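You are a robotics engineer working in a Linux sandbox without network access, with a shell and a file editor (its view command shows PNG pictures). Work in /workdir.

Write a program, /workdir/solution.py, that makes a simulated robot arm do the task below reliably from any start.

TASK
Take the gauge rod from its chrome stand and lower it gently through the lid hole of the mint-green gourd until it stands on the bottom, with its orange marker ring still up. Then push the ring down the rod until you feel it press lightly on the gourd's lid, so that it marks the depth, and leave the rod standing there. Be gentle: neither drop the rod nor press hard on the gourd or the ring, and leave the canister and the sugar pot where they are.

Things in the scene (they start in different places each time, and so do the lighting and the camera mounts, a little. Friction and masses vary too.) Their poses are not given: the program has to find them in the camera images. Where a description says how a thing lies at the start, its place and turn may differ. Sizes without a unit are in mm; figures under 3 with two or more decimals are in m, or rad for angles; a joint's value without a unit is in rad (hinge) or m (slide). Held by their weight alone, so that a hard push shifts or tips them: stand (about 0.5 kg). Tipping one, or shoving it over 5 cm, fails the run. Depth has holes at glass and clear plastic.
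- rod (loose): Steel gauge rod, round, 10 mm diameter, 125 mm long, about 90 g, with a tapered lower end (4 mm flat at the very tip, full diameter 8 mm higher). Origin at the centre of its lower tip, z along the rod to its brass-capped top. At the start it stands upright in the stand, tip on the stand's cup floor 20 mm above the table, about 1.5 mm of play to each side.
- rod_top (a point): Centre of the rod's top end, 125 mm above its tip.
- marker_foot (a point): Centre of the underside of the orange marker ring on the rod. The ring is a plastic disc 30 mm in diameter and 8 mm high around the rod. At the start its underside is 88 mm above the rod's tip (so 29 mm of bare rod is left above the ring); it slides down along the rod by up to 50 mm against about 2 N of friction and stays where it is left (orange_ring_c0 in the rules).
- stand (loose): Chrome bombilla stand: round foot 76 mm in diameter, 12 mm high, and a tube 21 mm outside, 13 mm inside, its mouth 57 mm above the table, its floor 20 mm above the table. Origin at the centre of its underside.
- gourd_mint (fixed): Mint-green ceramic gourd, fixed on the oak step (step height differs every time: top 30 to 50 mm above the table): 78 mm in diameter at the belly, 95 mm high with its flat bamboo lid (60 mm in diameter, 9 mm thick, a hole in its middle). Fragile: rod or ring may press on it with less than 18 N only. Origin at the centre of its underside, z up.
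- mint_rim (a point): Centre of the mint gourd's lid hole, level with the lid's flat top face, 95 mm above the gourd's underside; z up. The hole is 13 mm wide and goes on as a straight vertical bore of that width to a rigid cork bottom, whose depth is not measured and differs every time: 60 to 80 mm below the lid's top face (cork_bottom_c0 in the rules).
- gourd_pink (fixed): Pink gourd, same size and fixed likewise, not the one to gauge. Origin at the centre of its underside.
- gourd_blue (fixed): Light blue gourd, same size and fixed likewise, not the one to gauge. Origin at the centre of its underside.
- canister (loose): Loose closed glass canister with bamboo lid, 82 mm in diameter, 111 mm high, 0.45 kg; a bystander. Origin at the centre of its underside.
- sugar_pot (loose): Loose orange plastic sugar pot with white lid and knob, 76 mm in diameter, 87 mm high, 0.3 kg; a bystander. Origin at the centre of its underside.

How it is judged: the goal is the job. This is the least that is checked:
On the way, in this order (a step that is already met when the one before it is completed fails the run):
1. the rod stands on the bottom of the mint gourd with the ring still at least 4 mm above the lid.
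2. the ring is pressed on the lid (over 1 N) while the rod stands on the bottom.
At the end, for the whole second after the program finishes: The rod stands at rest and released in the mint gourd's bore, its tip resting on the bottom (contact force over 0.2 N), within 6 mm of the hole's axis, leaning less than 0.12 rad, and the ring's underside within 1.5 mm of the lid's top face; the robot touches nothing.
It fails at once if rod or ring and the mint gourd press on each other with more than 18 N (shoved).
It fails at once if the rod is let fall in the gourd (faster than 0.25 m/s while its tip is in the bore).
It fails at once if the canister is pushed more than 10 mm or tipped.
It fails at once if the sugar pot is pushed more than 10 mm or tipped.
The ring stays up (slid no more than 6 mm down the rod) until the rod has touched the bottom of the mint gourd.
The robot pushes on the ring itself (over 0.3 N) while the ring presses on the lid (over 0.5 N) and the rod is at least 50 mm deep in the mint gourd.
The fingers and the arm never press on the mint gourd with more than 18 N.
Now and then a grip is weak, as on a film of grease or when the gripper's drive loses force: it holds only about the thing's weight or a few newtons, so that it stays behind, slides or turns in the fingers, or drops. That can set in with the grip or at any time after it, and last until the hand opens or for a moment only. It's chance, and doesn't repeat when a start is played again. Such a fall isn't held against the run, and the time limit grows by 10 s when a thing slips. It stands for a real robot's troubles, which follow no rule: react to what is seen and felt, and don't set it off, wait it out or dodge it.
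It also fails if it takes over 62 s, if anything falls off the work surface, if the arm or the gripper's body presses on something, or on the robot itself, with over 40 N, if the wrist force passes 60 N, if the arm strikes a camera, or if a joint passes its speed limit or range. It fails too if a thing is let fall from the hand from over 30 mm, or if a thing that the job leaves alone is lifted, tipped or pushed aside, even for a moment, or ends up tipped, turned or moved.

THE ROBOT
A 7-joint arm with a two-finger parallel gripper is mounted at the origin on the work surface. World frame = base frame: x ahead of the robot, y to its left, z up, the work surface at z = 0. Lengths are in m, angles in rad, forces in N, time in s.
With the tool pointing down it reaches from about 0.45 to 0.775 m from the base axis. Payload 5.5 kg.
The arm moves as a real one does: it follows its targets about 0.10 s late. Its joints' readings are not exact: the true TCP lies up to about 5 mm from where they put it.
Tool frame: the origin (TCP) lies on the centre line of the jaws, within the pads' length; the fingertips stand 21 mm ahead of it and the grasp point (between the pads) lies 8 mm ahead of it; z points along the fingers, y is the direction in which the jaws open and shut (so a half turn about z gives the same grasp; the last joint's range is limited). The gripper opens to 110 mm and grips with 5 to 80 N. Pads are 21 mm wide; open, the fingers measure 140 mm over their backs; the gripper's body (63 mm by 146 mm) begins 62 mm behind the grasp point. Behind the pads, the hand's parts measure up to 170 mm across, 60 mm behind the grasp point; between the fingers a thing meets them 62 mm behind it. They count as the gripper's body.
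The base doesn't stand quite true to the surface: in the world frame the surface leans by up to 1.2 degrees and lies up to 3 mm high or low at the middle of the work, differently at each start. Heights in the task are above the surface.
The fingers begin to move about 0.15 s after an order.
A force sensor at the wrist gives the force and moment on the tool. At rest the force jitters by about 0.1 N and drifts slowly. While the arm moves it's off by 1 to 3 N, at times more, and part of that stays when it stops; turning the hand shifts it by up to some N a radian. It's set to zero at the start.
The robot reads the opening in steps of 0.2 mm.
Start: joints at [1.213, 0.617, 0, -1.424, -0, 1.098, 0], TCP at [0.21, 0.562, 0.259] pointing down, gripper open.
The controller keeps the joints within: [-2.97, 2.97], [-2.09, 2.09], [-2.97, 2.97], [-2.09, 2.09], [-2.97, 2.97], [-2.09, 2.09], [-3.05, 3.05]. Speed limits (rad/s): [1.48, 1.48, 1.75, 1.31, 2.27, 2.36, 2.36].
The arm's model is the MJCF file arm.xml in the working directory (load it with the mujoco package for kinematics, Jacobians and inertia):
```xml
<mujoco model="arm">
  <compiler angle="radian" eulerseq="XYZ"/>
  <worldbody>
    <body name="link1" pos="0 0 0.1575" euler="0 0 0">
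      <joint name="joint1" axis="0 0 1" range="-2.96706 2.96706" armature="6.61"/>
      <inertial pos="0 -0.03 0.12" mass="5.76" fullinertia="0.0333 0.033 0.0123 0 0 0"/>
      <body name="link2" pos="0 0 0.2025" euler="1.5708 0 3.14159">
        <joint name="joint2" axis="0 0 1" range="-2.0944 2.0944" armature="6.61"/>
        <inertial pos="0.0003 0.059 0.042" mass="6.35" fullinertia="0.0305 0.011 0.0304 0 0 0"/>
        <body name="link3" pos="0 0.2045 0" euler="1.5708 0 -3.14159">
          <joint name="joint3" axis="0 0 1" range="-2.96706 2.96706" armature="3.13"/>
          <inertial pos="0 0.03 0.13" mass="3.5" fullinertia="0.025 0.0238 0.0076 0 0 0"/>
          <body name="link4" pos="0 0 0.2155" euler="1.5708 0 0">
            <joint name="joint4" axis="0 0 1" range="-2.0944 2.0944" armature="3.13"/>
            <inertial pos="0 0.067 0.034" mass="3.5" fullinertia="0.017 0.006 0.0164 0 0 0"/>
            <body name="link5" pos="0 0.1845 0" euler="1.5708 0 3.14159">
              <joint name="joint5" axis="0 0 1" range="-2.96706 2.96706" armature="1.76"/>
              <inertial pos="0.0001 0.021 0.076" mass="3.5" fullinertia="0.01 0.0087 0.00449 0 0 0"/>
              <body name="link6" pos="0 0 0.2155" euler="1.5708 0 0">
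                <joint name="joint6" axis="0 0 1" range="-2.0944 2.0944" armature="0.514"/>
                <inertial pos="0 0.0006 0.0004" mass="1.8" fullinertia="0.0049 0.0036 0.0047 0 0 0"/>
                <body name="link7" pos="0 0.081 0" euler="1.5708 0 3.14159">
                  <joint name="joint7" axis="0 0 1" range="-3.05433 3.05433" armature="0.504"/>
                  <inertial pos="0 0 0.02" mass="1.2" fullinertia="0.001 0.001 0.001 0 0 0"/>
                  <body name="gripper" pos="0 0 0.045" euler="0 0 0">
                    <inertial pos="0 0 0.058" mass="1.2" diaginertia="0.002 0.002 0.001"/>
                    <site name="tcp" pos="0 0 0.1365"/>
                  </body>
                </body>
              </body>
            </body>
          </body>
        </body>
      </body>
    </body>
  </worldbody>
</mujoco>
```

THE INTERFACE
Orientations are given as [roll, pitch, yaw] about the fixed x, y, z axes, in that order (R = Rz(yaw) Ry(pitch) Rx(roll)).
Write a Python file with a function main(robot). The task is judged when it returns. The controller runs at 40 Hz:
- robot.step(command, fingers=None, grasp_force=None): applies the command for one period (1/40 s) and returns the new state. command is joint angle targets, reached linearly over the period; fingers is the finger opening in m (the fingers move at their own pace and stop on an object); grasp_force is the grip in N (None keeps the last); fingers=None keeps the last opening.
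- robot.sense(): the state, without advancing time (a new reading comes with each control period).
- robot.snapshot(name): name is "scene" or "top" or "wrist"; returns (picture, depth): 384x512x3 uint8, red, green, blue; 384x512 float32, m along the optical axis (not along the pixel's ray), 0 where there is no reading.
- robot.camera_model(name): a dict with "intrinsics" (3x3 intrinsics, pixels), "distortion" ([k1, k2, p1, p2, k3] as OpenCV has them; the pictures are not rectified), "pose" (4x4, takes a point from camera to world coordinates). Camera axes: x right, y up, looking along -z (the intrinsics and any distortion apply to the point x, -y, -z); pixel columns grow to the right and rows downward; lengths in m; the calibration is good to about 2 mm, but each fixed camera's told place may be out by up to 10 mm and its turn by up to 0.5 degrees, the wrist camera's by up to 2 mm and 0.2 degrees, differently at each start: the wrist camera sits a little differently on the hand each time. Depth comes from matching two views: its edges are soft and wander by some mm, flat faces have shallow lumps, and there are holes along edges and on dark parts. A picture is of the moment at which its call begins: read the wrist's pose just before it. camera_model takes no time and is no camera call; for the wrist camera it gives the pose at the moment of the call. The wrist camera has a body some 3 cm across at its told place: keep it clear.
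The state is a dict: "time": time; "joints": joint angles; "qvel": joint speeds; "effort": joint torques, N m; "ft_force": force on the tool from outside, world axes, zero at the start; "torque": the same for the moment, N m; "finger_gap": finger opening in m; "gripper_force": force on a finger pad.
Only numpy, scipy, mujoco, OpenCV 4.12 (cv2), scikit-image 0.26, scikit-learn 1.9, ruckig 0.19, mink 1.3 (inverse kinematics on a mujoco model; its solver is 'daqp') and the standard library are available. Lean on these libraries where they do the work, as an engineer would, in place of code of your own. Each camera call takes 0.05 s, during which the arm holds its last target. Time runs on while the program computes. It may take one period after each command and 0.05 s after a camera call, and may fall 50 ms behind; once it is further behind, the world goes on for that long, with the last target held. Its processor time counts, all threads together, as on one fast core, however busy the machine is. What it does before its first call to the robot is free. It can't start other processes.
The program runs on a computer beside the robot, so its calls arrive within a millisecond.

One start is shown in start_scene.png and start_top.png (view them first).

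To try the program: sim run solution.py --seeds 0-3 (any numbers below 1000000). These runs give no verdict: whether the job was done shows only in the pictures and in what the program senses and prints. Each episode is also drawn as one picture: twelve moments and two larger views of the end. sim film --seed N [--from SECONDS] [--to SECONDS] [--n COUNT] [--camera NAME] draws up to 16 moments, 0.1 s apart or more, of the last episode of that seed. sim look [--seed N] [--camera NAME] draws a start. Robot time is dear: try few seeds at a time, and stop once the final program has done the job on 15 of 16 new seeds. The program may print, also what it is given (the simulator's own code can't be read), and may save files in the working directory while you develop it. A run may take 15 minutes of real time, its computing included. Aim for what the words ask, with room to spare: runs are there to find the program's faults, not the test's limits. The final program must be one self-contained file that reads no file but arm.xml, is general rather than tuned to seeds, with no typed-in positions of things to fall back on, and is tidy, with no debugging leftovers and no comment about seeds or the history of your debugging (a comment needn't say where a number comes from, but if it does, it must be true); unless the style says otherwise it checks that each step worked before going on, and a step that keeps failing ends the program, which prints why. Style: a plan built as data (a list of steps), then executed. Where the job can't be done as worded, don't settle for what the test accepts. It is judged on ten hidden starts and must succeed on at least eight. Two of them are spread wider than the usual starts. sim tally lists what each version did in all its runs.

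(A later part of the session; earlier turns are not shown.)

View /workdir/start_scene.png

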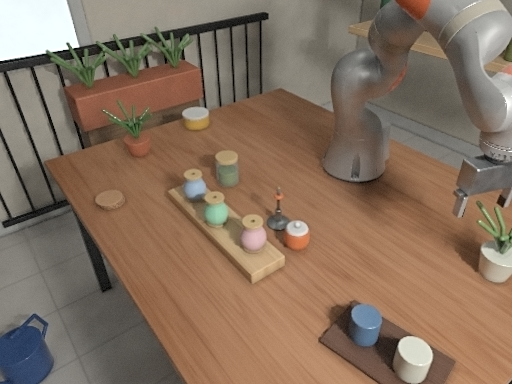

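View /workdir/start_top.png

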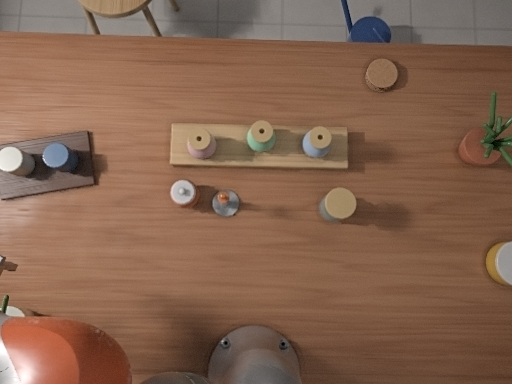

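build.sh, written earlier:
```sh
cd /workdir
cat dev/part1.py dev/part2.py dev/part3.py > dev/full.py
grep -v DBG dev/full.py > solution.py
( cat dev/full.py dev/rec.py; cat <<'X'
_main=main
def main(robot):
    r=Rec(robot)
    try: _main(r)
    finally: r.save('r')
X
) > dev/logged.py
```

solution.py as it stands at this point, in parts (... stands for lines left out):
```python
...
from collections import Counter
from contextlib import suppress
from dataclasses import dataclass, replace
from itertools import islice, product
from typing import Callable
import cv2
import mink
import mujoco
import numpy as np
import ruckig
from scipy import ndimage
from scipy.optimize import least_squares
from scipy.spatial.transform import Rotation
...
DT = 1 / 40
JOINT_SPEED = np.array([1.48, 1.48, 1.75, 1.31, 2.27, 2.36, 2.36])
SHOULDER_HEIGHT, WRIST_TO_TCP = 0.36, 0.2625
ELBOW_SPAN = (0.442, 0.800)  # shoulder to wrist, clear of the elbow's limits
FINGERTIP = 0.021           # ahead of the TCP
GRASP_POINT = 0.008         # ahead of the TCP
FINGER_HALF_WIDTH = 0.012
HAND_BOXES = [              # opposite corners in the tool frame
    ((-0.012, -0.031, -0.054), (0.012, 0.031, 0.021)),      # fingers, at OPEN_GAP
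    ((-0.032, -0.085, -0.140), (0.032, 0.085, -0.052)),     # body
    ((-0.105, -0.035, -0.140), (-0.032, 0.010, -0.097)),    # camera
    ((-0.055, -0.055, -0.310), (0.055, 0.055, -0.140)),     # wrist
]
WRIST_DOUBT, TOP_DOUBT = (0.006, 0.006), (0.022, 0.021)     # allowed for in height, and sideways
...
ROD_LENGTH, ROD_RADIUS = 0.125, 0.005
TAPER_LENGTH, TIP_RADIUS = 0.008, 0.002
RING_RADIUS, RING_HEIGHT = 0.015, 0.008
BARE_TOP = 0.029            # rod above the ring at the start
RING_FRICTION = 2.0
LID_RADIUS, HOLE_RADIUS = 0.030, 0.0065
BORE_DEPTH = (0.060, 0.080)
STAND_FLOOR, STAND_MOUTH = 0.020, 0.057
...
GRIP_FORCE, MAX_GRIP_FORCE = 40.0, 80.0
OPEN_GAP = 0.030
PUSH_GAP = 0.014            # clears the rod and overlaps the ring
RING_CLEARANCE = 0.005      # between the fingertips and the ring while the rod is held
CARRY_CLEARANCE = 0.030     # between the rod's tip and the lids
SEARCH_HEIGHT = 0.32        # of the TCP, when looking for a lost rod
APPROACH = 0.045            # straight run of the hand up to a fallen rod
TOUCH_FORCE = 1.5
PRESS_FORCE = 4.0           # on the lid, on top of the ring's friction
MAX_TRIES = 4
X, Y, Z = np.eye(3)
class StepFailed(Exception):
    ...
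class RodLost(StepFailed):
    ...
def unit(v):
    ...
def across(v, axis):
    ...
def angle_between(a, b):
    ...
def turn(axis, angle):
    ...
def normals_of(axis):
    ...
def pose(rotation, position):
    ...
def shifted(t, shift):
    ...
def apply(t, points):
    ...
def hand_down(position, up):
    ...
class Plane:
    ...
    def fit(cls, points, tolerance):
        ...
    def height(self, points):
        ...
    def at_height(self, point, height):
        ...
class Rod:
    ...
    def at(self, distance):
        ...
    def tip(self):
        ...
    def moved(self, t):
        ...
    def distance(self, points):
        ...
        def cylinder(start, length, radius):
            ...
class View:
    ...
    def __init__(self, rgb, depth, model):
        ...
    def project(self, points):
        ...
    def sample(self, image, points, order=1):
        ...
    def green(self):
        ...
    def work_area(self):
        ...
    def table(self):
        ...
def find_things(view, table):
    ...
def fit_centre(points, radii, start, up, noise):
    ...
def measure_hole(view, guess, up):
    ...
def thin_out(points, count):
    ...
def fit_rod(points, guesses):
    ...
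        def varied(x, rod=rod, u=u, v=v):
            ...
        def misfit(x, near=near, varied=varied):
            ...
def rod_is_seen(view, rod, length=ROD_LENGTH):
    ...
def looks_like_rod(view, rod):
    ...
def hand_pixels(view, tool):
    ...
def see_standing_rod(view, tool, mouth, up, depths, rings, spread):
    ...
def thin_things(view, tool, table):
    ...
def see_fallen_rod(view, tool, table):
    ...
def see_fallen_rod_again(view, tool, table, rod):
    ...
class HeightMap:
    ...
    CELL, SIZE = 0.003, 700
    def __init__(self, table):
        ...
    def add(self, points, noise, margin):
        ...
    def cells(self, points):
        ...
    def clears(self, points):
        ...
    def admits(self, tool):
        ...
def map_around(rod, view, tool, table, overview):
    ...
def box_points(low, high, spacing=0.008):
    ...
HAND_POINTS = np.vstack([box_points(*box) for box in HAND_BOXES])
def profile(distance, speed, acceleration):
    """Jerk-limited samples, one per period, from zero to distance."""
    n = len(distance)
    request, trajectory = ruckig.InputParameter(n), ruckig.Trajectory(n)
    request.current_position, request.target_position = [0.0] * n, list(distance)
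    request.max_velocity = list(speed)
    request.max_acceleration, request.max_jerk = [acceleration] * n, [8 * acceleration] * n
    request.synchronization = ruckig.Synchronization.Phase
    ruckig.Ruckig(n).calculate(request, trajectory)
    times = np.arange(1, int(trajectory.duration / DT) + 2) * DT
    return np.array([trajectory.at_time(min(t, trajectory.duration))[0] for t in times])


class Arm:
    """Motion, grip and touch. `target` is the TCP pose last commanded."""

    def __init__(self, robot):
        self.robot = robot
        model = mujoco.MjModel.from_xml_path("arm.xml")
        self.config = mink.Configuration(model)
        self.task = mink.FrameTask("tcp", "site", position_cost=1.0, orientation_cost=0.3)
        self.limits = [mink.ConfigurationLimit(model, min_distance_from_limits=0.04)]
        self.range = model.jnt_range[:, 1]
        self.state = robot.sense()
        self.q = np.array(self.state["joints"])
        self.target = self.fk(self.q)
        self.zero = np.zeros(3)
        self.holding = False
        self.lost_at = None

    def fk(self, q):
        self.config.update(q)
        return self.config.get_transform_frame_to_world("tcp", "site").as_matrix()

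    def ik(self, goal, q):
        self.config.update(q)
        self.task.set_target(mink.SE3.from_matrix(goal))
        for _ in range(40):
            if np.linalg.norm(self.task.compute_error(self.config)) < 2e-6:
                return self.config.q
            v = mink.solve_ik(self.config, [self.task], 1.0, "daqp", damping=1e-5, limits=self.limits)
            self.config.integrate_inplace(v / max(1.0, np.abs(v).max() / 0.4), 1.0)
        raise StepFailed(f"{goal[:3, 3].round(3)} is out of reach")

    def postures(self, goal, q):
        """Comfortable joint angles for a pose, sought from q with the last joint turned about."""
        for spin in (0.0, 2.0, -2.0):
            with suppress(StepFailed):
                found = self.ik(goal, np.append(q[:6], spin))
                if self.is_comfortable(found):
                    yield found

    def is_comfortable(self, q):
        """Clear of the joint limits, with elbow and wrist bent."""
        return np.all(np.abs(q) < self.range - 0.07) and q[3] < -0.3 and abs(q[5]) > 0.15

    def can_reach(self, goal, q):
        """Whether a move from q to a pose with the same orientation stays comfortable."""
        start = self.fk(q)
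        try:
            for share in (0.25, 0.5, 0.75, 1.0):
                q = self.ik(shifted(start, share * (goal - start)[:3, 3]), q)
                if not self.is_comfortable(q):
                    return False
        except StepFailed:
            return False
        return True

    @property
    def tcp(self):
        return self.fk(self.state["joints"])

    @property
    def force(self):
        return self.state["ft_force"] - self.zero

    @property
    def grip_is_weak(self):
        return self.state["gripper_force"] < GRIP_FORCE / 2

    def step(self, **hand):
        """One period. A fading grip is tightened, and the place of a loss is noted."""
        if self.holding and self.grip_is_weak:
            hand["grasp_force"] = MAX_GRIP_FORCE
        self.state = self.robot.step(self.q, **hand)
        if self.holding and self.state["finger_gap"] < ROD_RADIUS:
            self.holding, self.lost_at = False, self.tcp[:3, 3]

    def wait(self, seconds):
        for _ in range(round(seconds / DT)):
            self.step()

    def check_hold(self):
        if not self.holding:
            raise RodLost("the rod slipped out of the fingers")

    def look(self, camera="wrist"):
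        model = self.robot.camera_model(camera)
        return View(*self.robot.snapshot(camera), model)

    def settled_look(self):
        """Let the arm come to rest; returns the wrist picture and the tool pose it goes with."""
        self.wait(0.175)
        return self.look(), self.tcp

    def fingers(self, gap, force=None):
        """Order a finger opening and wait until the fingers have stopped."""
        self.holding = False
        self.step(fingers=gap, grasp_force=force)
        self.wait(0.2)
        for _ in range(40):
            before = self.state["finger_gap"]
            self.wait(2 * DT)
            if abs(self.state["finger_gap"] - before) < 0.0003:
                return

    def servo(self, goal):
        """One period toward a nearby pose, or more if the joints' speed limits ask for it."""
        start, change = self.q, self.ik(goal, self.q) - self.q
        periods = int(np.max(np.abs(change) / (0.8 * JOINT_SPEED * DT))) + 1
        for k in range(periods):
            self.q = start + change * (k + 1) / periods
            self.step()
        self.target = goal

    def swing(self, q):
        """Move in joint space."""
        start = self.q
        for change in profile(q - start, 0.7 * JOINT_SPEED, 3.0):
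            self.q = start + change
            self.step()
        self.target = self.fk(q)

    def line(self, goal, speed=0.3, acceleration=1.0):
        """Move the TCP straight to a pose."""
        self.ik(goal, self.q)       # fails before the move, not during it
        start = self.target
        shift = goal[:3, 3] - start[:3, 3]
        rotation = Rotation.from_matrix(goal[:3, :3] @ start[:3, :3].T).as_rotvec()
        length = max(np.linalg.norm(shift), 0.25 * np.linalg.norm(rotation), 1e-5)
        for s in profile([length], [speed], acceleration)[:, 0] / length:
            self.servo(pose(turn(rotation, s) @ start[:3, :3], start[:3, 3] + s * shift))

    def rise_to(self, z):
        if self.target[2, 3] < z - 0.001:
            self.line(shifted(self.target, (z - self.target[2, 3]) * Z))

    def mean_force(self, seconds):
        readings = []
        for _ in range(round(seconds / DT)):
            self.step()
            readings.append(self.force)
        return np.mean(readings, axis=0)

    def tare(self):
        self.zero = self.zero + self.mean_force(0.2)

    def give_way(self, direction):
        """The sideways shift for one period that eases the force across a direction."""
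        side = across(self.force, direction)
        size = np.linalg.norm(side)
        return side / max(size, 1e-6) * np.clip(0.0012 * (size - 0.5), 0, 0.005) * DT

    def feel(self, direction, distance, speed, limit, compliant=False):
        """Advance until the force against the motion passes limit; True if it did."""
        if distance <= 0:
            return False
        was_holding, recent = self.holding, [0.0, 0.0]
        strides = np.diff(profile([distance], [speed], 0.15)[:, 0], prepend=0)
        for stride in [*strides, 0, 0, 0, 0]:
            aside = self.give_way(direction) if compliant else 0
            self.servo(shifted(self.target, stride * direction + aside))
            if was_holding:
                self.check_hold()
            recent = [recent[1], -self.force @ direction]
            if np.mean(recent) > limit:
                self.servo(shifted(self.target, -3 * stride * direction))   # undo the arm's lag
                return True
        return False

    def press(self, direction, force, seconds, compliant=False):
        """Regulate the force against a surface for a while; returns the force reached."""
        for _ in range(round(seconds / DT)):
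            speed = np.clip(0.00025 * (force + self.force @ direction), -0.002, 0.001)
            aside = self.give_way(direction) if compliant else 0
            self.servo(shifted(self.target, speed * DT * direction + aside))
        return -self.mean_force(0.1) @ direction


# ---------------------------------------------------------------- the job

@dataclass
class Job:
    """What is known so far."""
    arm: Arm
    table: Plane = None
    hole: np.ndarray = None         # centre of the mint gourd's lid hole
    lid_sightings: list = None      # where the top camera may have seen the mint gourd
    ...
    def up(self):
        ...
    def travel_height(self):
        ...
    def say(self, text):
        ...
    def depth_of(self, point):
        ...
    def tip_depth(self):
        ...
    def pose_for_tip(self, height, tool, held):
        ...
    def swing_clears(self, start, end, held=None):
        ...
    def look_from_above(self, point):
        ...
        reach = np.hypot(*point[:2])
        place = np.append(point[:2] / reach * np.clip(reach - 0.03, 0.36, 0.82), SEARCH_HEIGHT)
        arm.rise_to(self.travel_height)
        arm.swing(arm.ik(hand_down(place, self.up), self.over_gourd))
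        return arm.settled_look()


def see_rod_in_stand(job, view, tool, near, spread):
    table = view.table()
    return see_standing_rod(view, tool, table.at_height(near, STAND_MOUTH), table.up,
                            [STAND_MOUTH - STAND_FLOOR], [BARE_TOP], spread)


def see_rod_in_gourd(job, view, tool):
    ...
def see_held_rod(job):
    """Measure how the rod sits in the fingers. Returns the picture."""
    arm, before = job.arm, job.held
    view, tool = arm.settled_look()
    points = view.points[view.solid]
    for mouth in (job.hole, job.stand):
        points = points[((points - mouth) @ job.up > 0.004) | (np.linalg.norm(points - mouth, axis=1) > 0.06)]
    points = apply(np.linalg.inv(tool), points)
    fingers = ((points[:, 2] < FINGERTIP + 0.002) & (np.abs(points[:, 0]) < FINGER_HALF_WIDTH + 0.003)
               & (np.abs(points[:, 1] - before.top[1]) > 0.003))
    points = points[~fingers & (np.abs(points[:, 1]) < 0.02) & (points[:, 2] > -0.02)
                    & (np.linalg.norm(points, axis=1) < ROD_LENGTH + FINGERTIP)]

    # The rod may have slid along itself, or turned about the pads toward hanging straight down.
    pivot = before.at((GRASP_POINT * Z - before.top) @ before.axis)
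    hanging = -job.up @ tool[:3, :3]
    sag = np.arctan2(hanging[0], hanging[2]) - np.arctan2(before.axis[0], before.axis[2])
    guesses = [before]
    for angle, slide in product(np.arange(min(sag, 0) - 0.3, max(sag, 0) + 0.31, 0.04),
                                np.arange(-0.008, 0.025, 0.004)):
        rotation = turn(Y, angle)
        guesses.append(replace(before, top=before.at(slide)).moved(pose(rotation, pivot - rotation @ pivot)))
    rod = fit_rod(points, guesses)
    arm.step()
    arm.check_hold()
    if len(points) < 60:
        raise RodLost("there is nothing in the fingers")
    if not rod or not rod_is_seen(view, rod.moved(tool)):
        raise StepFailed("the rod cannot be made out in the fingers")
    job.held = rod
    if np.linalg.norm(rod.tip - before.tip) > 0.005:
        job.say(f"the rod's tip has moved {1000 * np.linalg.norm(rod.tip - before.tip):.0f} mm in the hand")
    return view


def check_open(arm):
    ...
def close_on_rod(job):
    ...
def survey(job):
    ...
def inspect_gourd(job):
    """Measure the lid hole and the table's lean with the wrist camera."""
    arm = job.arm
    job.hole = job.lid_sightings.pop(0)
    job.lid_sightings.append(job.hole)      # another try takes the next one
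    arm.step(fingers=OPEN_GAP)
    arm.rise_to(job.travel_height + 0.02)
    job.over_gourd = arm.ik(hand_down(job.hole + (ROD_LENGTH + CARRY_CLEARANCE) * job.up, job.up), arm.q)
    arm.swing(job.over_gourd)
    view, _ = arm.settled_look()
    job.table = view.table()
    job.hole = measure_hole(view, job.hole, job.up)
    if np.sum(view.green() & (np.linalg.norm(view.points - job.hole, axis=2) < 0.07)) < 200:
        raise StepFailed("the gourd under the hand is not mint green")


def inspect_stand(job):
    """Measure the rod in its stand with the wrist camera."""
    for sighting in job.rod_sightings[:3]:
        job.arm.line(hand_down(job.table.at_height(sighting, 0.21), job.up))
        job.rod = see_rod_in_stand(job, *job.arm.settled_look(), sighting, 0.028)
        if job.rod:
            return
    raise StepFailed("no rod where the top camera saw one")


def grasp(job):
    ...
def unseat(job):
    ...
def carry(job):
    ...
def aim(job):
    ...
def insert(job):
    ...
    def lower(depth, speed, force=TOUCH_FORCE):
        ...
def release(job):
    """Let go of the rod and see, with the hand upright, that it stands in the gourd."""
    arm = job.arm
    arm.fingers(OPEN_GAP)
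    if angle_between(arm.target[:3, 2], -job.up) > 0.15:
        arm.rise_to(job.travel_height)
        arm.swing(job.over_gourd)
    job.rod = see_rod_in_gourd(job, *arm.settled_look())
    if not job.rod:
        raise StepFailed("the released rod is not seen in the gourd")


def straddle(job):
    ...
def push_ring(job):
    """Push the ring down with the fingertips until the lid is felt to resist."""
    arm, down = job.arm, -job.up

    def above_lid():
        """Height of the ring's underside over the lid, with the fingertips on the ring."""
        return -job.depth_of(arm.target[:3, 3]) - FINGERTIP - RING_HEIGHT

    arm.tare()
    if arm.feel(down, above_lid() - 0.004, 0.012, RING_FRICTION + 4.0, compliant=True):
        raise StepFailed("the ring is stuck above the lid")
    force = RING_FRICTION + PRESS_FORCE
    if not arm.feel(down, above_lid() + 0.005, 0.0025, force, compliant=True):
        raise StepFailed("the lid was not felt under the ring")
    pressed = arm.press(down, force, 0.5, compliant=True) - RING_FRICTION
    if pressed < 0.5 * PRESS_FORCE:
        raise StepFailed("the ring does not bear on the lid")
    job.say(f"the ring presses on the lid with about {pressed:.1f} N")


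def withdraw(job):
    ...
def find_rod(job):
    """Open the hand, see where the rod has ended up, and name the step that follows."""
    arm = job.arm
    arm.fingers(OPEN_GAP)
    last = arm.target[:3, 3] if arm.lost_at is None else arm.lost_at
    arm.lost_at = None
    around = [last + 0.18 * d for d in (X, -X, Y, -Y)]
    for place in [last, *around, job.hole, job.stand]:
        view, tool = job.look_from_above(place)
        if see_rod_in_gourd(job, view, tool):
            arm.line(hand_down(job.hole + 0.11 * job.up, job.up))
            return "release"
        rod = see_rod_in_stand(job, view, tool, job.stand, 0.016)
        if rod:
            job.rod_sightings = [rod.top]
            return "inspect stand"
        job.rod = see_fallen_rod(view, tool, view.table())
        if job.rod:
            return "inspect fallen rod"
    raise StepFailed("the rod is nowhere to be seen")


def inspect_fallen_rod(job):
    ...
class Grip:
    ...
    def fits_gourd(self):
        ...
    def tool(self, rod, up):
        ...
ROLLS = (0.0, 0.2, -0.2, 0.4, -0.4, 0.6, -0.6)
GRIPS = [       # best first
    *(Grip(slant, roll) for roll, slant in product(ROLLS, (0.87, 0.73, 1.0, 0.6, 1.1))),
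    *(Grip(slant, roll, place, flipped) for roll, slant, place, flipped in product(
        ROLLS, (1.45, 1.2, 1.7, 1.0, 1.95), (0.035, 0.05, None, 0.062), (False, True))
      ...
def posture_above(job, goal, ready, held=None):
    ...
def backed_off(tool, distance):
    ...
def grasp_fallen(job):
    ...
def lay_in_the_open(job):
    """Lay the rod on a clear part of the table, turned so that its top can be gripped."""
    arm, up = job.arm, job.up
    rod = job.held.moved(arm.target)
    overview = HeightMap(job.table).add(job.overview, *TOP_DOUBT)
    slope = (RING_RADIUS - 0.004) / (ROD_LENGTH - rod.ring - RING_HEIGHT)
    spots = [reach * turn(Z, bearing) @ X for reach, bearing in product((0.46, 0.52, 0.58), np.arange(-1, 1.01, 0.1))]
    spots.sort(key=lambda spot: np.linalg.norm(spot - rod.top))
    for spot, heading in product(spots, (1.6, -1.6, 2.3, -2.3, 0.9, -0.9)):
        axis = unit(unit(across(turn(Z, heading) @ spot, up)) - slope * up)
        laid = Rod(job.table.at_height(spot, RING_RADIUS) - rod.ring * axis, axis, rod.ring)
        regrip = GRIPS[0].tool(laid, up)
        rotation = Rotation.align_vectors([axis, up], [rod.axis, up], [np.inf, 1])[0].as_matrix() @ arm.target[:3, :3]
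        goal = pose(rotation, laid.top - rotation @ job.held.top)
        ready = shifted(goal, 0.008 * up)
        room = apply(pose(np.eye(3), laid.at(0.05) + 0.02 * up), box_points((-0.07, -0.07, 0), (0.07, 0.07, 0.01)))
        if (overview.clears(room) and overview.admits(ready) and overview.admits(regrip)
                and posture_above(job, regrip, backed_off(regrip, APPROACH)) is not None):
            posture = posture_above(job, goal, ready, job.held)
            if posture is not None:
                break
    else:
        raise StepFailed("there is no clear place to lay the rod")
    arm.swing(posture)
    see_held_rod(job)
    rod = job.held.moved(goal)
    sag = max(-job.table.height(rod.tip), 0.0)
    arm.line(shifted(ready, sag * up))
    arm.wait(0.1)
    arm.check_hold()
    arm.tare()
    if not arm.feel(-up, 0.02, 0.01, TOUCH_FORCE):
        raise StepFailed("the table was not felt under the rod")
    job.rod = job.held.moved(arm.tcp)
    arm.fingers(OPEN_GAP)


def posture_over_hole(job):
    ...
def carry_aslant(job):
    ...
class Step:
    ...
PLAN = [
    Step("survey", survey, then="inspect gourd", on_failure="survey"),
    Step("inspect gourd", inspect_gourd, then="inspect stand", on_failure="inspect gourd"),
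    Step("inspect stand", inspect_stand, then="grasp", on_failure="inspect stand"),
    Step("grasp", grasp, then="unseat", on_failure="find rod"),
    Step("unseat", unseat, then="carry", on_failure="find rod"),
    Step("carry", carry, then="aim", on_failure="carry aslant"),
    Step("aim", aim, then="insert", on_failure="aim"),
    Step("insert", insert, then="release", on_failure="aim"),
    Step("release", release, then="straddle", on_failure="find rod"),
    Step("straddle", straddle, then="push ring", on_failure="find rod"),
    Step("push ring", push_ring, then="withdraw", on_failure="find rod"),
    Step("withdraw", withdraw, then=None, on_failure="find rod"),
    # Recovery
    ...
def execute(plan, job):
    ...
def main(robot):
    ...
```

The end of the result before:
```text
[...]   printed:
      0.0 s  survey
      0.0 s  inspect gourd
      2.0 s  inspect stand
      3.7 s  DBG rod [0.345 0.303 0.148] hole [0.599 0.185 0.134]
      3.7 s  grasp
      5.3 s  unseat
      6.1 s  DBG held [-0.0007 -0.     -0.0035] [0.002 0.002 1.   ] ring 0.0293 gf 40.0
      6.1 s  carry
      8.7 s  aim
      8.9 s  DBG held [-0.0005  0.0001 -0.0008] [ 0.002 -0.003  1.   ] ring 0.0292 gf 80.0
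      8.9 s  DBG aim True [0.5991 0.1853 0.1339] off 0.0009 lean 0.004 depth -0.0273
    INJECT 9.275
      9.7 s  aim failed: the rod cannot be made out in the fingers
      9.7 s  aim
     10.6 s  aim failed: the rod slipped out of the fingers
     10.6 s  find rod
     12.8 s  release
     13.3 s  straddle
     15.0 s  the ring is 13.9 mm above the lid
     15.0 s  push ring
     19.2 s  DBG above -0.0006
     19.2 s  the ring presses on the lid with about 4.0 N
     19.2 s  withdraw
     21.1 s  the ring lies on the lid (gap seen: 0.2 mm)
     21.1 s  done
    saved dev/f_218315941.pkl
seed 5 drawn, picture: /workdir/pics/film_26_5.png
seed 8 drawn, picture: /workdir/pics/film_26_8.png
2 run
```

```bash
cd /workdir; python dev/plot.py dev/f_218387403.pkl 14 58; python - <<'E'
import pickle
log,_=pickle.load(open('/workdir/dev/f_218315941.pkl','rb'))
print([(round(l['time'],2),round(l['gripper_force'],1)) for l in log if 6.1<l['time']<9 and abs(l['gripper_force']-40)>1 and l['gripper_force']<79])
E
```

View /workdir/dev/n.png

View /workdir/pics/film_26_5.png

```text
[(6.8, 22.4), (6.83, 10.9), (6.85, 8.3), (6.88, 7.5)]
```

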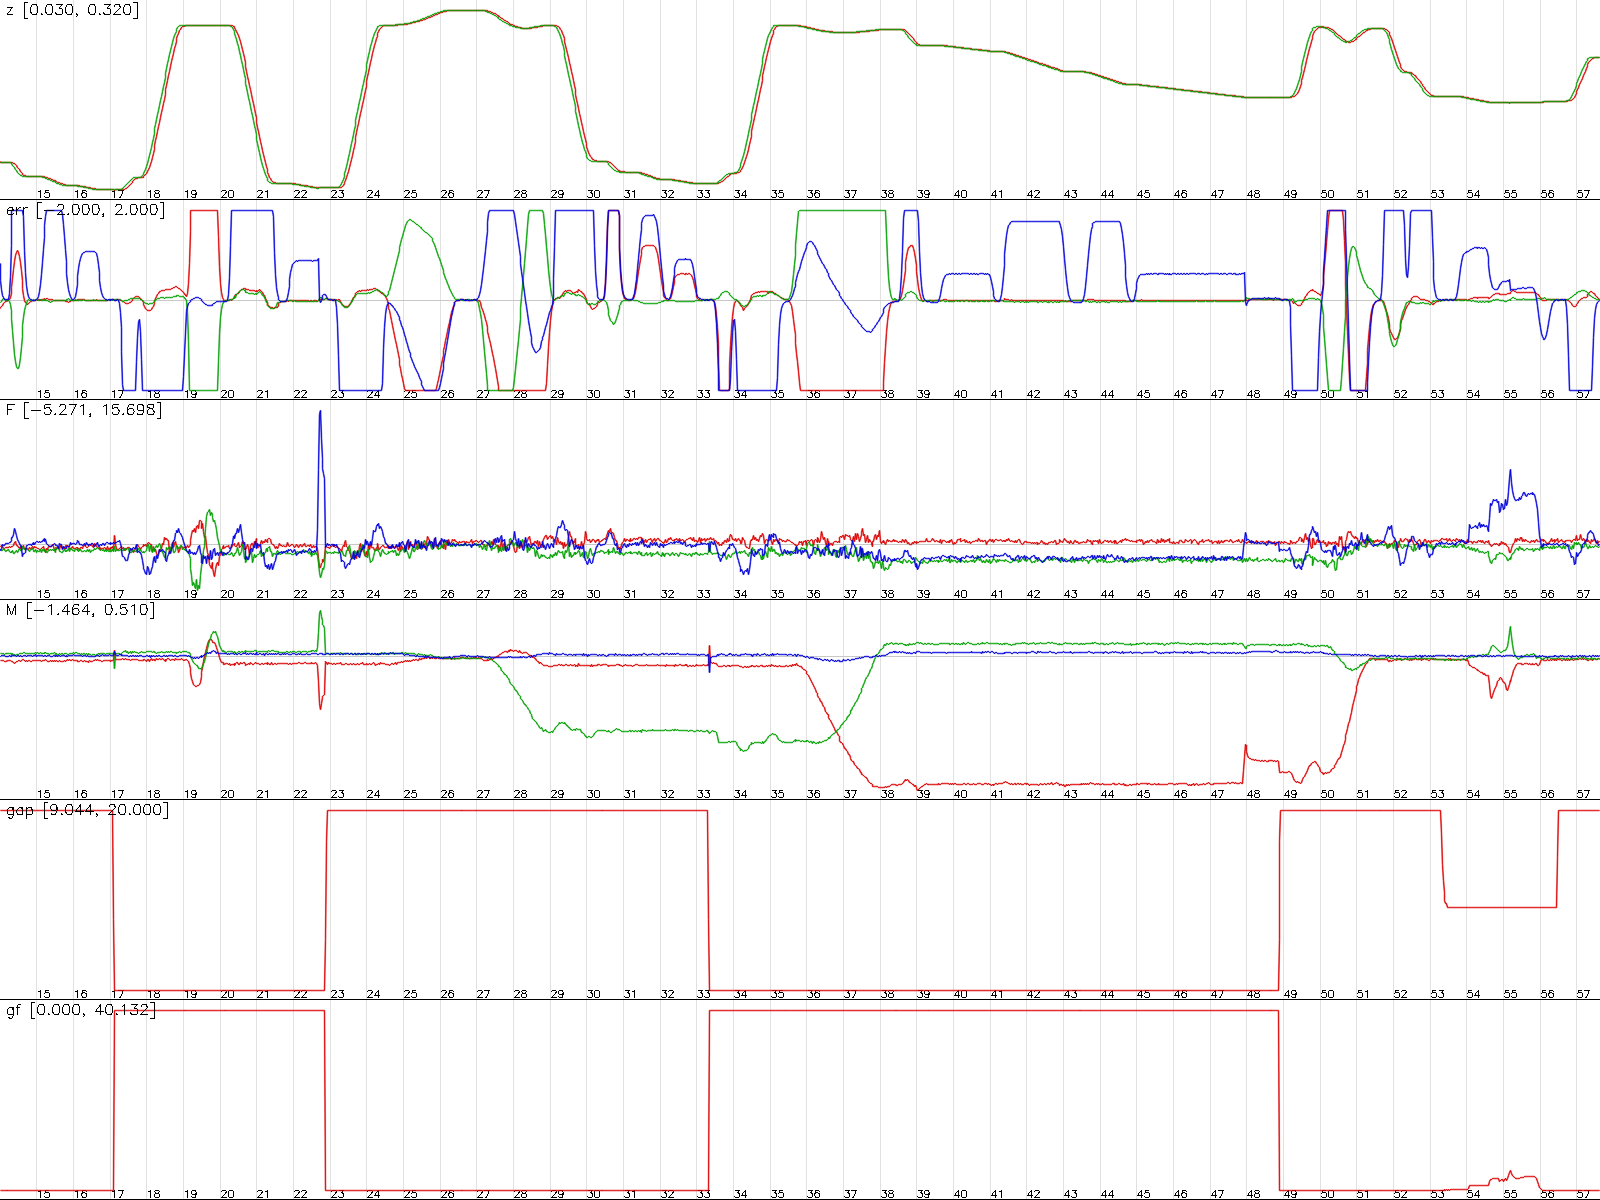

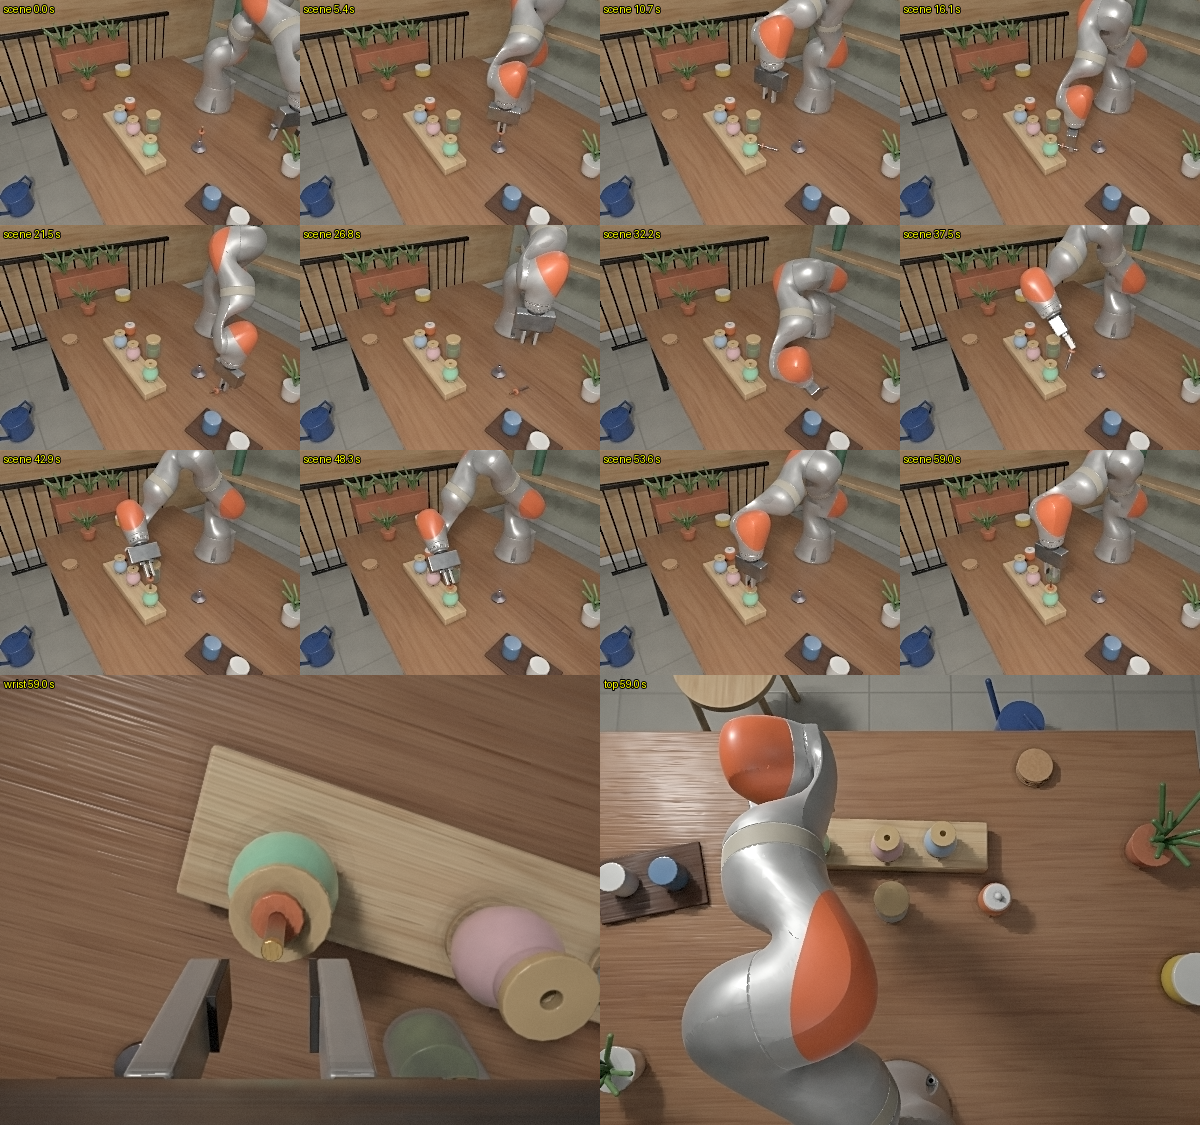

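```bash
cd /workdir; python - <<'E'
def rep(s,a,b):
    assert s.count(a)==1,(s.count(a),a); return s.replace(a,b)
s=open('dev/part3.py').read()
s=rep(s,"arm.feel(-up, 0.02, 0.01, TOUCH_FORCE)","arm.feel(-up, 0.018, 0.005, TOUCH_FORCE)")
s=rep(s,"ready = shifted(goal, 0.008 * up)","ready = shifted(goal, 0.007 * up)")
s=rep(s,"above_lid() - 0.004, 0.012","above_lid() - 0.005, 0.012")
s=rep(s,"    lid_sightings: list","    upright_hole: np.ndarray = None  # the same with the hand upright: joint errors vary with posture\n    lid_sightings: list")
s=rep(s,"    job.hole = measure_hole(view, job.hole, job.up)\n    if np.sum","    job.hole = job.upright_hole = measure_hole(view, job.hole, job.up)\n    if np.sum")
s=rep(s,"        arm.swing(job.over_gourd)\n    job.rod","        arm.swing(job.over_gourd)\n        job.hole = job.upright_hole\n    job.rod")
s=rep(s,"    arm.lost_at = None\n","    arm.lost_at, job.hole = None, job.upright_hole\n")
s=rep(s,"""    if not rod or not rod_is_seen(view, rod.moved(tool)):""","""    tip = apply(tool, before.tip)
    in_gourd = max(job.depth_of(tip), 0) if np.linalg.norm(across(tip - job.hole, job.up)) < LID_RADIUS else 0
    if not rod or not rod_is_seen(view, rod.moved(tool), ROD_LENGTH - in_gourd):""")
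s=s.replace("def see_rod_in_stand(job, view","def see_rod_in_stand(view").replace("see_rod_in_stand(job, ","see_rod_in_stand(")
open('dev/part3.py','w').write(s)
E
sh dev/build.sh; cat > dev/g.py <<'E'
import sys,time; sys.path.insert(0,'dev')
import full
from full import *
import pickle,glob
V=lambda s:View(s[3],s[4],s[2])
class R:
    def sense(s): return {'joints':np.array([0,.617,0,-1.424,0,1.098,0]),'time':0}
a=Arm(R())
def seen(view,rod,length):
    centres = rod.at(np.linspace(0.004, length - 0.008, 40))
    spots = centres + ROD_RADIUS * unit(across(view.origin - rod.top, rod.axis))
    measured = view.sample(view.depth, spots, order=0)
    behind = (measured - view.project(spots)[1])[measured > 0]
    return int(np.sum(np.abs(behind) < 0.006)), int(np.sum(behind > 0.010))
for f,idx,top,ring in [('dev/f_217793981.pkl',[(6,0),(7,0),(8,0),(9,.036),(10,.079)],[0,-.0017,-.0056],.0317),('dev/r_216436666.pkl',[(3,0),(4,0),(5,0),(6,.036),(7,.07)],[-.0004,-.0016,-.0033],.029)]:
    log,shots=pickle.load(open(f,'rb')); W=[s for s in shots if s[0]=='wrist']
    for i,d in idx: print(W[i][1]['time'],seen(V(W[i]),Rod(np.array(top),Z,ring).moved(a.fk(W[i][1]['joints'])),.125-d),end=' ')
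    print()
E
python dev/g.py; awk 'length>120' solution.py; wc -l solution.py; cat solution.py | sed -n '1,60p'
```

```bash
cd /workdir; sleep 8; sed -n '/^# -* the job/,/^def inspect_fallen_rod/p' solution.py
```

```text
16.65 (31, 0) 17.475 (31, 0) 21.65 (23, 0) 27.175 (17, 0) 27.85 (38, 0) 
6.5 (31, 0) 9.225 (30, 1) 10.075 (31, 1) 14.05 (28, 0) 19.05 (28, 0) 
    raise StepFailed("the rod keeps moving in the fingers" if hole_confirmed else "the hole's place cannot be confirmed")
1201 solution.py
"""Gauge the mint gourd: stand the rod in its bore, then push the ring onto its lid.

The top camera finds things roughly, the wrist camera measures the lid hole and the
rod, and the wrist force guides every contact. The job is the list PLAN at the end.
Lengths are in metres, angles in radians, forces in newtons.
"""
from collections import Counter
from contextlib import suppress
from dataclasses import dataclass, replace
from itertools import islice, product
from typing import Callable

import cv2
import mink
import mujoco
import numpy as np
import ruckig
from scipy import ndimage
from scipy.optimize import least_squares
from scipy.spatial.transform import Rotation

# The robot
DT = 1 / 40
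JOINT_SPEED = np.array([1.48, 1.48, 1.75, 1.31, 2.27, 2.36, 2.36])
SHOULDER_HEIGHT, WRIST_TO_TCP = 0.36, 0.2625
ELBOW_SPAN = (0.442, 0.800)  # shoulder to wrist, clear of the elbow's limits
FINGERTIP = 0.021           # ahead of the TCP
GRASP_POINT = 0.008         # ahead of the TCP
FINGER_HALF_WIDTH = 0.012
HAND_BOXES = [              # opposite corners in the tool frame
    ((-0.012, -0.031, -0.054), (0.012, 0.031, 0.021)),      # fingers, at OPEN_GAP
    ((-0.032, -0.085, -0.140), (0.032, 0.085, -0.052)),     # body
    ((-0.105, -0.035, -0.140), (-0.032, 0.010, -0.097)),    # camera
    ((-0.055, -0.055, -0.310), (0.055, 0.055, -0.140)),     # wrist
]
WRIST_DOUBT, TOP_DOUBT = (0.006, 0.006), (0.022, 0.021)     # allowed for in height, and sideways

# The things
ROD_LENGTH, ROD_RADIUS = 0.125, 0.005
TAPER_LENGTH, TIP_RADIUS = 0.008, 0.002
RING_RADIUS, RING_HEIGHT = 0.015, 0.008
BARE_TOP = 0.029            # rod above the ring at the start
RING_FRICTION = 2.0
LID_RADIUS, HOLE_RADIUS = 0.030, 0.0065
BORE_DEPTH = (0.060, 0.080)
STAND_FLOOR, STAND_MOUTH = 0.020, 0.057

# How they are handled
GRIP_FORCE, MAX_GRIP_FORCE = 40.0, 80.0
OPEN_GAP = 0.030
PUSH_GAP = 0.014            # clears the rod and overlaps the ring
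RING_CLEARANCE = 0.005      # between the fingertips and the ring while the rod is held
CARRY_CLEARANCE = 0.030     # between the rod's tip and the lids
SEARCH_HEIGHT = 0.32        # of the TCP, when looking for a lost rod
APPROACH = 0.045            # straight run of the hand up to a fallen rod
TOUCH_FORCE = 1.5
PRESS_FORCE = 4.0           # on the lid, on top of the ring's friction
MAX_TRIES = 4

X, Y, Z = np.eye(3)
```

```text
# ---------------------------------------------------------------- the job

@dataclass
class Job:
    """What is known so far."""
    arm: Arm
    table: Plane = None
    hole: np.ndarray = None         # centre of the mint gourd's lid hole
    upright_hole: np.ndarray = None  # the same with the hand upright: joint errors vary with posture
    lid_sightings: list = None      # where the top camera may have seen the mint gourd
    rod_sightings: list = None      # and the rod
    over_gourd: np.ndarray = None   # joint angles with the hand upright above the hole
    stand: np.ndarray = None        # centre of the stand's mouth
    rod: Rod = None                 # in the world, while it is not held
    held: Rod = None                # in the tool frame, while it is held
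    overview: np.ndarray = None     # the top camera's points of all that stands on the table
    obstacles: HeightMap = None     # around a fallen rod

    @property
    def up(self):
        return self.table.up

    @property
    def travel_height(self):
        """TCP height at which a hanging rod clears the lids."""
        return self.hole[2] + ROD_LENGTH + CARRY_CLEARANCE

    def say(self, text):
        print(f"{self.arm.state['time']:5.1f} s  {text}")

    def depth_of(self, point):
        """How far a point is below the lid's top face."""
        return (self.hole - point) @ self.up

    def tip_depth(self):
        return self.depth_of(apply(self.arm.target, self.held.tip))

    def pose_for_tip(self, height, tool, held):
        """The pose, turned least from `tool`, with the rod upright and its tip above the hole."""
        rotation = Rotation.align_vectors(-self.up, tool @ held.axis)[0].as_matrix() @ tool
        return pose(rotation, self.hole + height * self.up - rotation @ held.tip)

    def swing_clears(self, start, end, held=None):
        """Whether hand and rod stay above the lids on a move in joint space."""
        points = thin_out(HAND_POINTS, 300)
        if held:
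            points = np.vstack([points, held.tip])
        return all(self.depth_of(apply(self.arm.fk(q), points)).max() < -0.015
                   for q in np.linspace(start, end, 12))

    def look_from_above(self, point):
        """Move the empty, upright hand over a point; returns the picture and the tool pose."""
        arm = self.arm
        reach = np.hypot(*point[:2])
        place = np.append(point[:2] / reach * np.clip(reach - 0.03, 0.36, 0.82), SEARCH_HEIGHT)
        arm.rise_to(self.travel_height)
        arm.swing(arm.ik(hand_down(place, self.up), self.over_gourd))
        return arm.settled_look()


def see_rod_in_stand(view, tool, near, spread):
    table = view.table()
    return see_standing_rod(view, tool, table.at_height(near, STAND_MOUTH), table.up,
                            [STAND_MOUTH - STAND_FLOOR], [BARE_TOP], spread)


def see_rod_in_gourd(job, view, tool):
    depths = np.arange(BORE_DEPTH[0] - 0.004, BORE_DEPTH[1] + 0.005, 0.004)
    rings = BARE_TOP + np.arange(0, 0.03, 0.004)
    return see_standing_rod(view, tool, job.hole, job.up, depths, rings, 0.004)


def see_held_rod(job):
    """Measure how the rod sits in the fingers. Returns the picture."""
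    arm, before = job.arm, job.held
    view, tool = arm.settled_look()
    points = view.points[view.solid]
    for mouth in (job.hole, job.stand):
        points = points[((points - mouth) @ job.up > 0.004) | (np.linalg.norm(points - mouth, axis=1) > 0.06)]
    points = apply(np.linalg.inv(tool), points)
    fingers = ((points[:, 2] < FINGERTIP + 0.002) & (np.abs(points[:, 0]) < FINGER_HALF_WIDTH + 0.003)
               & (np.abs(points[:, 1] - before.top[1]) > 0.003))
    points = points[~fingers & (np.abs(points[:, 1]) < 0.02) & (points[:, 2] > -0.02)
                    & (np.linalg.norm(points, axis=1) < ROD_LENGTH + FINGERTIP)]

    # The rod may have slid along itself, or turned about the pads toward hanging straight down.
    pivot = before.at((GRASP_POINT * Z - before.top) @ before.axis)
    hanging = -job.up @ tool[:3, :3]
    sag = np.arctan2(hanging[0], hanging[2]) - np.arctan2(before.axis[0], before.axis[2])
    guesses = [before]
    for angle, slide in product(np.arange(min(sag, 0) - 0.3, max(sag, 0) + 0.31, 0.04),
                                np.arange(-0.008, 0.025, 0.004)):
        rotation = turn(Y, angle)
        guesses.append(replace(before, top=before.at(slide)).moved(pose(rotation, pivot - rotation @ pivot)))
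    rod = fit_rod(points, guesses)
    arm.step()
    arm.check_hold()
    if len(points) < 60:
        raise RodLost("there is nothing in the fingers")
    tip = apply(tool, before.tip)
    in_gourd = max(job.depth_of(tip), 0) if np.linalg.norm(across(tip - job.hole, job.up)) < LID_RADIUS else 0
    if not rod or not rod_is_seen(view, rod.moved(tool), ROD_LENGTH - in_gourd):
        raise StepFailed("the rod cannot be made out in the fingers")
    job.held = rod
    if np.linalg.norm(rod.tip - before.tip) > 0.005:
        job.say(f"the rod's tip has moved {1000 * np.linalg.norm(rod.tip - before.tip):.0f} mm in the hand")
    return view


def check_open(arm):
    if arm.state["finger_gap"] < OPEN_GAP - 0.003:
        raise StepFailed("the hand is not open")


def close_on_rod(job):
    arm = job.arm
    arm.fingers(0.0, GRIP_FORCE)
    if abs(arm.state["finger_gap"] - 2 * ROD_RADIUS) > 0.003:
        raise RodLost(f"the fingers closed to {1000 * arm.state['finger_gap']:.1f} mm, not on the rod")
    arm.holding = True
    job.held = job.rod.moved(np.linalg.inv(arm.tcp))


# ---------------------------------------------------------------- the steps

def survey(job):
    """Find the table, the mint gourd and the rod from above."""
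    view = job.arm.look("top")
    job.table = view.table()
    job.lid_sightings, job.rod_sightings = find_things(view, job.table)
    height = job.table.height(view.points)
    job.overview = view.points[view.valid & (height > 0.015) & (height < 0.35)]


def inspect_gourd(job):
    """Measure the lid hole and the table's lean with the wrist camera."""
    arm = job.arm
    job.hole = job.lid_sightings.pop(0)
    job.lid_sightings.append(job.hole)      # another try takes the next one
    arm.step(fingers=OPEN_GAP)
    arm.rise_to(job.travel_height + 0.02)
    job.over_gourd = arm.ik(hand_down(job.hole + (ROD_LENGTH + CARRY_CLEARANCE) * job.up, job.up), arm.q)
    arm.swing(job.over_gourd)
    view, _ = arm.settled_look()
    job.table = view.table()
    job.hole = job.upright_hole = measure_hole(view, job.hole, job.up)
    if np.sum(view.green() & (np.linalg.norm(view.points - job.hole, axis=2) < 0.07)) < 200:
        raise StepFailed("the gourd under the hand is not mint green")


def inspect_stand(job):
    """Measure the rod in its stand with the wrist camera."""
    for sighting in job.rod_sightings[:3]:
        job.arm.line(hand_down(job.table.at_height(sighting, 0.21), job.up))
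        job.rod = see_rod_in_stand(*job.arm.settled_look(), sighting, 0.028)
        if job.rod:
            return
    raise StepFailed("no rod where the top camera saw one")


def grasp(job):
    """Grip the bare top of the standing rod, short of the ring."""
    arm, rod = job.arm, job.rod
    job.stand = rod.at(ROD_LENGTH - STAND_MOUTH + STAND_FLOOR)
    goal = hand_down(rod.at(rod.ring - RING_CLEARANCE - FINGERTIP), -rod.axis)
    goal = shifted(goal, -FINGER_HALF_WIDTH * abs(goal[:3, 0] @ rod.axis) * rod.axis)
    arm.line(shifted(goal, -0.032 * rod.axis))
    check_open(arm)
    arm.line(goal, speed=0.08)
    arm.wait(0.1)
    close_on_rod(job)


def unseat(job):
    """Raise the rod within the stand's tube and see that it comes along."""
    arm, gripped = job.arm, job.held
    rise, out = 0.015, -arm.target[:3, :3] @ gripped.axis
    arm.line(shifted(arm.target, rise * out), speed=0.06, acceleration=0.4)
    see_held_rod(job)
    slide = (job.held.top - gripped.top) @ gripped.axis
    if slide > 0.003 or arm.grip_is_weak:
        arm.tare()
        arm.feel(-out, rise - slide, 0.012, TOUCH_FORCE, compliant=True)
        raise StepFailed("the grip is weak, so the rod is set down again")


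def carry(job):
    """Lift the rod clear of everything and bring it over the hole."""
    arm = job.arm
    out = -arm.target[:3, :3] @ job.held.axis
    arm.line(shifted(arm.target, (job.travel_height - arm.target[2, 3]) * out), speed=0.2, acceleration=0.7)
    arm.check_hold()
    arm.line(job.pose_for_tip(CARRY_CLEARANCE, arm.fk(job.over_gourd)[:3, :3], job.held), acceleration=0.7)
    arm.check_hold()


def aim(job):
    """Stand the rod upright with its tip just over the hole, by sight."""
    arm = job.arm
    if job.tip_depth() > -0.012:
        arm.line(shifted(arm.target, (job.tip_depth() + 0.02) * job.up), speed=0.04, acceleration=0.3)
    hole_confirmed = False
    for _ in range(6):
        view = see_held_rod(job)
        if not hole_confirmed:
            with suppress(StepFailed):
                hole = measure_hole(view, job.hole, job.up)
                job.hole, hole_confirmed = hole, np.linalg.norm(hole - job.hole) < 0.002
        rod = job.held.moved(arm.target)
        off, lean = np.linalg.norm(across(rod.tip - job.hole, job.up)), angle_between(rod.axis, -job.up)
        if hole_confirmed and off < 0.0015 and lean < 0.025 and job.tip_depth() > -0.01:
            return
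        height = 0.007 if lean < 0.15 else 0.018
        arm.line(job.pose_for_tip(height, arm.target[:3, :3], job.held), speed=0.08, acceleration=0.5)
    raise StepFailed("the rod keeps moving in the fingers" if hole_confirmed else "the hole's place cannot be confirmed")


def insert(job):
    """Lower the rod through the hole, giving way sideways, until it is felt on the bottom."""
    arm, down = job.arm, -job.up

    def lower(depth, speed, force=TOUCH_FORCE):
        """True if the rod comes to rest on something before its tip is that deep."""
        for _ in range(8):
            if not arm.feel(down, depth - job.tip_depth(), speed, force, compliant=True):
                return False
            if arm.press(down, force, 0.4, compliant=True) > force - 0.75:
                return True
            speed = min(speed, 0.007)
        raise StepFailed("the rod keeps catching in the bore")

    arm.tare()
    stopped = lower(0.003, 0.007) or lower(0.036, 0.02)
    if not stopped:
        see_held_rod(job)
        stopped = lower(BORE_DEPTH[0] - 0.004, 0.02) or lower(BORE_DEPTH[1] + 0.008, 0.007)
    see_held_rod(job)
    if job.tip_depth() > ROD_LENGTH - job.held.ring - RING_HEIGHT - 0.002:
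        job.say("the ring has slid down and met the lid early; easing the rod on through it")
        stopped = lower(BORE_DEPTH[1] + 0.008, 0.005, RING_FRICTION + 2 * TOUCH_FORCE)
    if not stopped:
        raise StepFailed("no bottom was felt")
    if job.tip_depth() < BORE_DEPTH[0] - 0.004:
        raise StepFailed(f"the rod stopped {1000 * job.tip_depth():.0f} mm deep, short of the bottom")
    job.say(f"the rod stands on the bottom, {1000 * job.tip_depth():.1f} mm deep")


def release(job):
    """Let go of the rod and see, with the hand upright, that it stands in the gourd."""
    arm = job.arm
    arm.fingers(OPEN_GAP)
    if angle_between(arm.target[:3, 2], -job.up) > 0.15:
        arm.rise_to(job.travel_height)
        arm.swing(job.over_gourd)
        job.hole = job.upright_hole
    job.rod = see_rod_in_gourd(job, *arm.settled_look())
    if not job.rod:
        raise StepFailed("the released rod is not seen in the gourd")


def straddle(job):
    """Set the fingers, a little apart, on either side of the rod just above the ring."""
    arm, rod = job.arm, job.rod
    goal = hand_down(rod.at(rod.ring) + (FINGERTIP + 0.004) * job.up, job.up)
    if np.linalg.norm(goal[:3, 3] - arm.target[:3, 3]) > rod.ring + 0.01:
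        arm.line(shifted(goal, (rod.ring + 0.005) * job.up))
    arm.line(goal, speed=0.08, acceleration=0.5)
    arm.fingers(PUSH_GAP, 10.0)
    if abs(arm.state["finger_gap"] - PUSH_GAP) > 0.002:
        raise StepFailed("the fingers did not close around the rod")
    job.say(f"the ring is {1000 * (-job.depth_of(rod.at(rod.ring)) - RING_HEIGHT):.1f} mm above the lid")


def push_ring(job):
    """Push the ring down with the fingertips until the lid is felt to resist."""
    arm, down = job.arm, -job.up

    def above_lid():
        """Height of the ring's underside over the lid, with the fingertips on the ring."""
        return -job.depth_of(arm.target[:3, 3]) - FINGERTIP - RING_HEIGHT

    arm.tare()
    if arm.feel(down, above_lid() - 0.005, 0.012, RING_FRICTION + 4.0, compliant=True):
        raise StepFailed("the ring is stuck above the lid")
    force = RING_FRICTION + PRESS_FORCE
    if not arm.feel(down, above_lid() + 0.005, 0.0025, force, compliant=True):
        raise StepFailed("the lid was not felt under the ring")
    pressed = arm.press(down, force, 0.5, compliant=True) - RING_FRICTION
    if pressed < 0.5 * PRESS_FORCE:
        raise StepFailed("the ring does not bear on the lid")
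    job.say(f"the ring presses on the lid with about {pressed:.1f} N")


def withdraw(job):
    """Take the hand off the ring and away from the rod, and check the result by sight."""
    arm = job.arm
    arm.line(shifted(arm.target, 0.003 * job.up), speed=0.01, acceleration=0.1)
    arm.fingers(OPEN_GAP)
    arm.line(shifted(arm.target, 0.07 * job.up), speed=0.15)
    view, _ = arm.settled_look()
    offset = view.points[view.solid] - job.hole
    out, height = np.linalg.norm(across(offset, job.up), axis=1), offset @ job.up
    ring = height[(out > 0.008) & (out < 0.013) & (height > 0.004) & (height < 0.04)]
    lid = height[(out > 0.02) & (out < 0.027) & (np.abs(height) < 0.004)]
    if min(len(ring), len(lid)) < 50:
        raise StepFailed("the ring is not seen on the lid")
    gap = np.median(ring) - np.median(lid) - RING_HEIGHT
    if gap > 0.0012:
        raise StepFailed(f"the ring is still {1000 * gap:.1f} mm above the lid")
    job.say(f"the ring lies on the lid (gap seen: {1000 * gap:.1f} mm)")


def find_rod(job):
    """Open the hand, see where the rod has ended up, and name the step that follows."""
    arm = job.arm
    arm.fingers(OPEN_GAP)
    last = arm.target[:3, 3] if arm.lost_at is None else arm.lost_at
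    arm.lost_at, job.hole = None, job.upright_hole
    around = [last + 0.18 * d for d in (X, -X, Y, -Y)]
    for place in [last, *around, job.hole, job.stand]:
        view, tool = job.look_from_above(place)
        if see_rod_in_gourd(job, view, tool):
            arm.line(hand_down(job.hole + 0.11 * job.up, job.up))
            return "release"
        rod = see_rod_in_stand(view, tool, job.stand, 0.016)
        if rod:
            job.rod_sightings = [rod.top]
            return "inspect stand"
        job.rod = see_fallen_rod(view, tool, view.table())
        if job.rod:
            return "inspect fallen rod"
    raise StepFailed("the rod is nowhere to be seen")


def inspect_fallen_rod(job):
```

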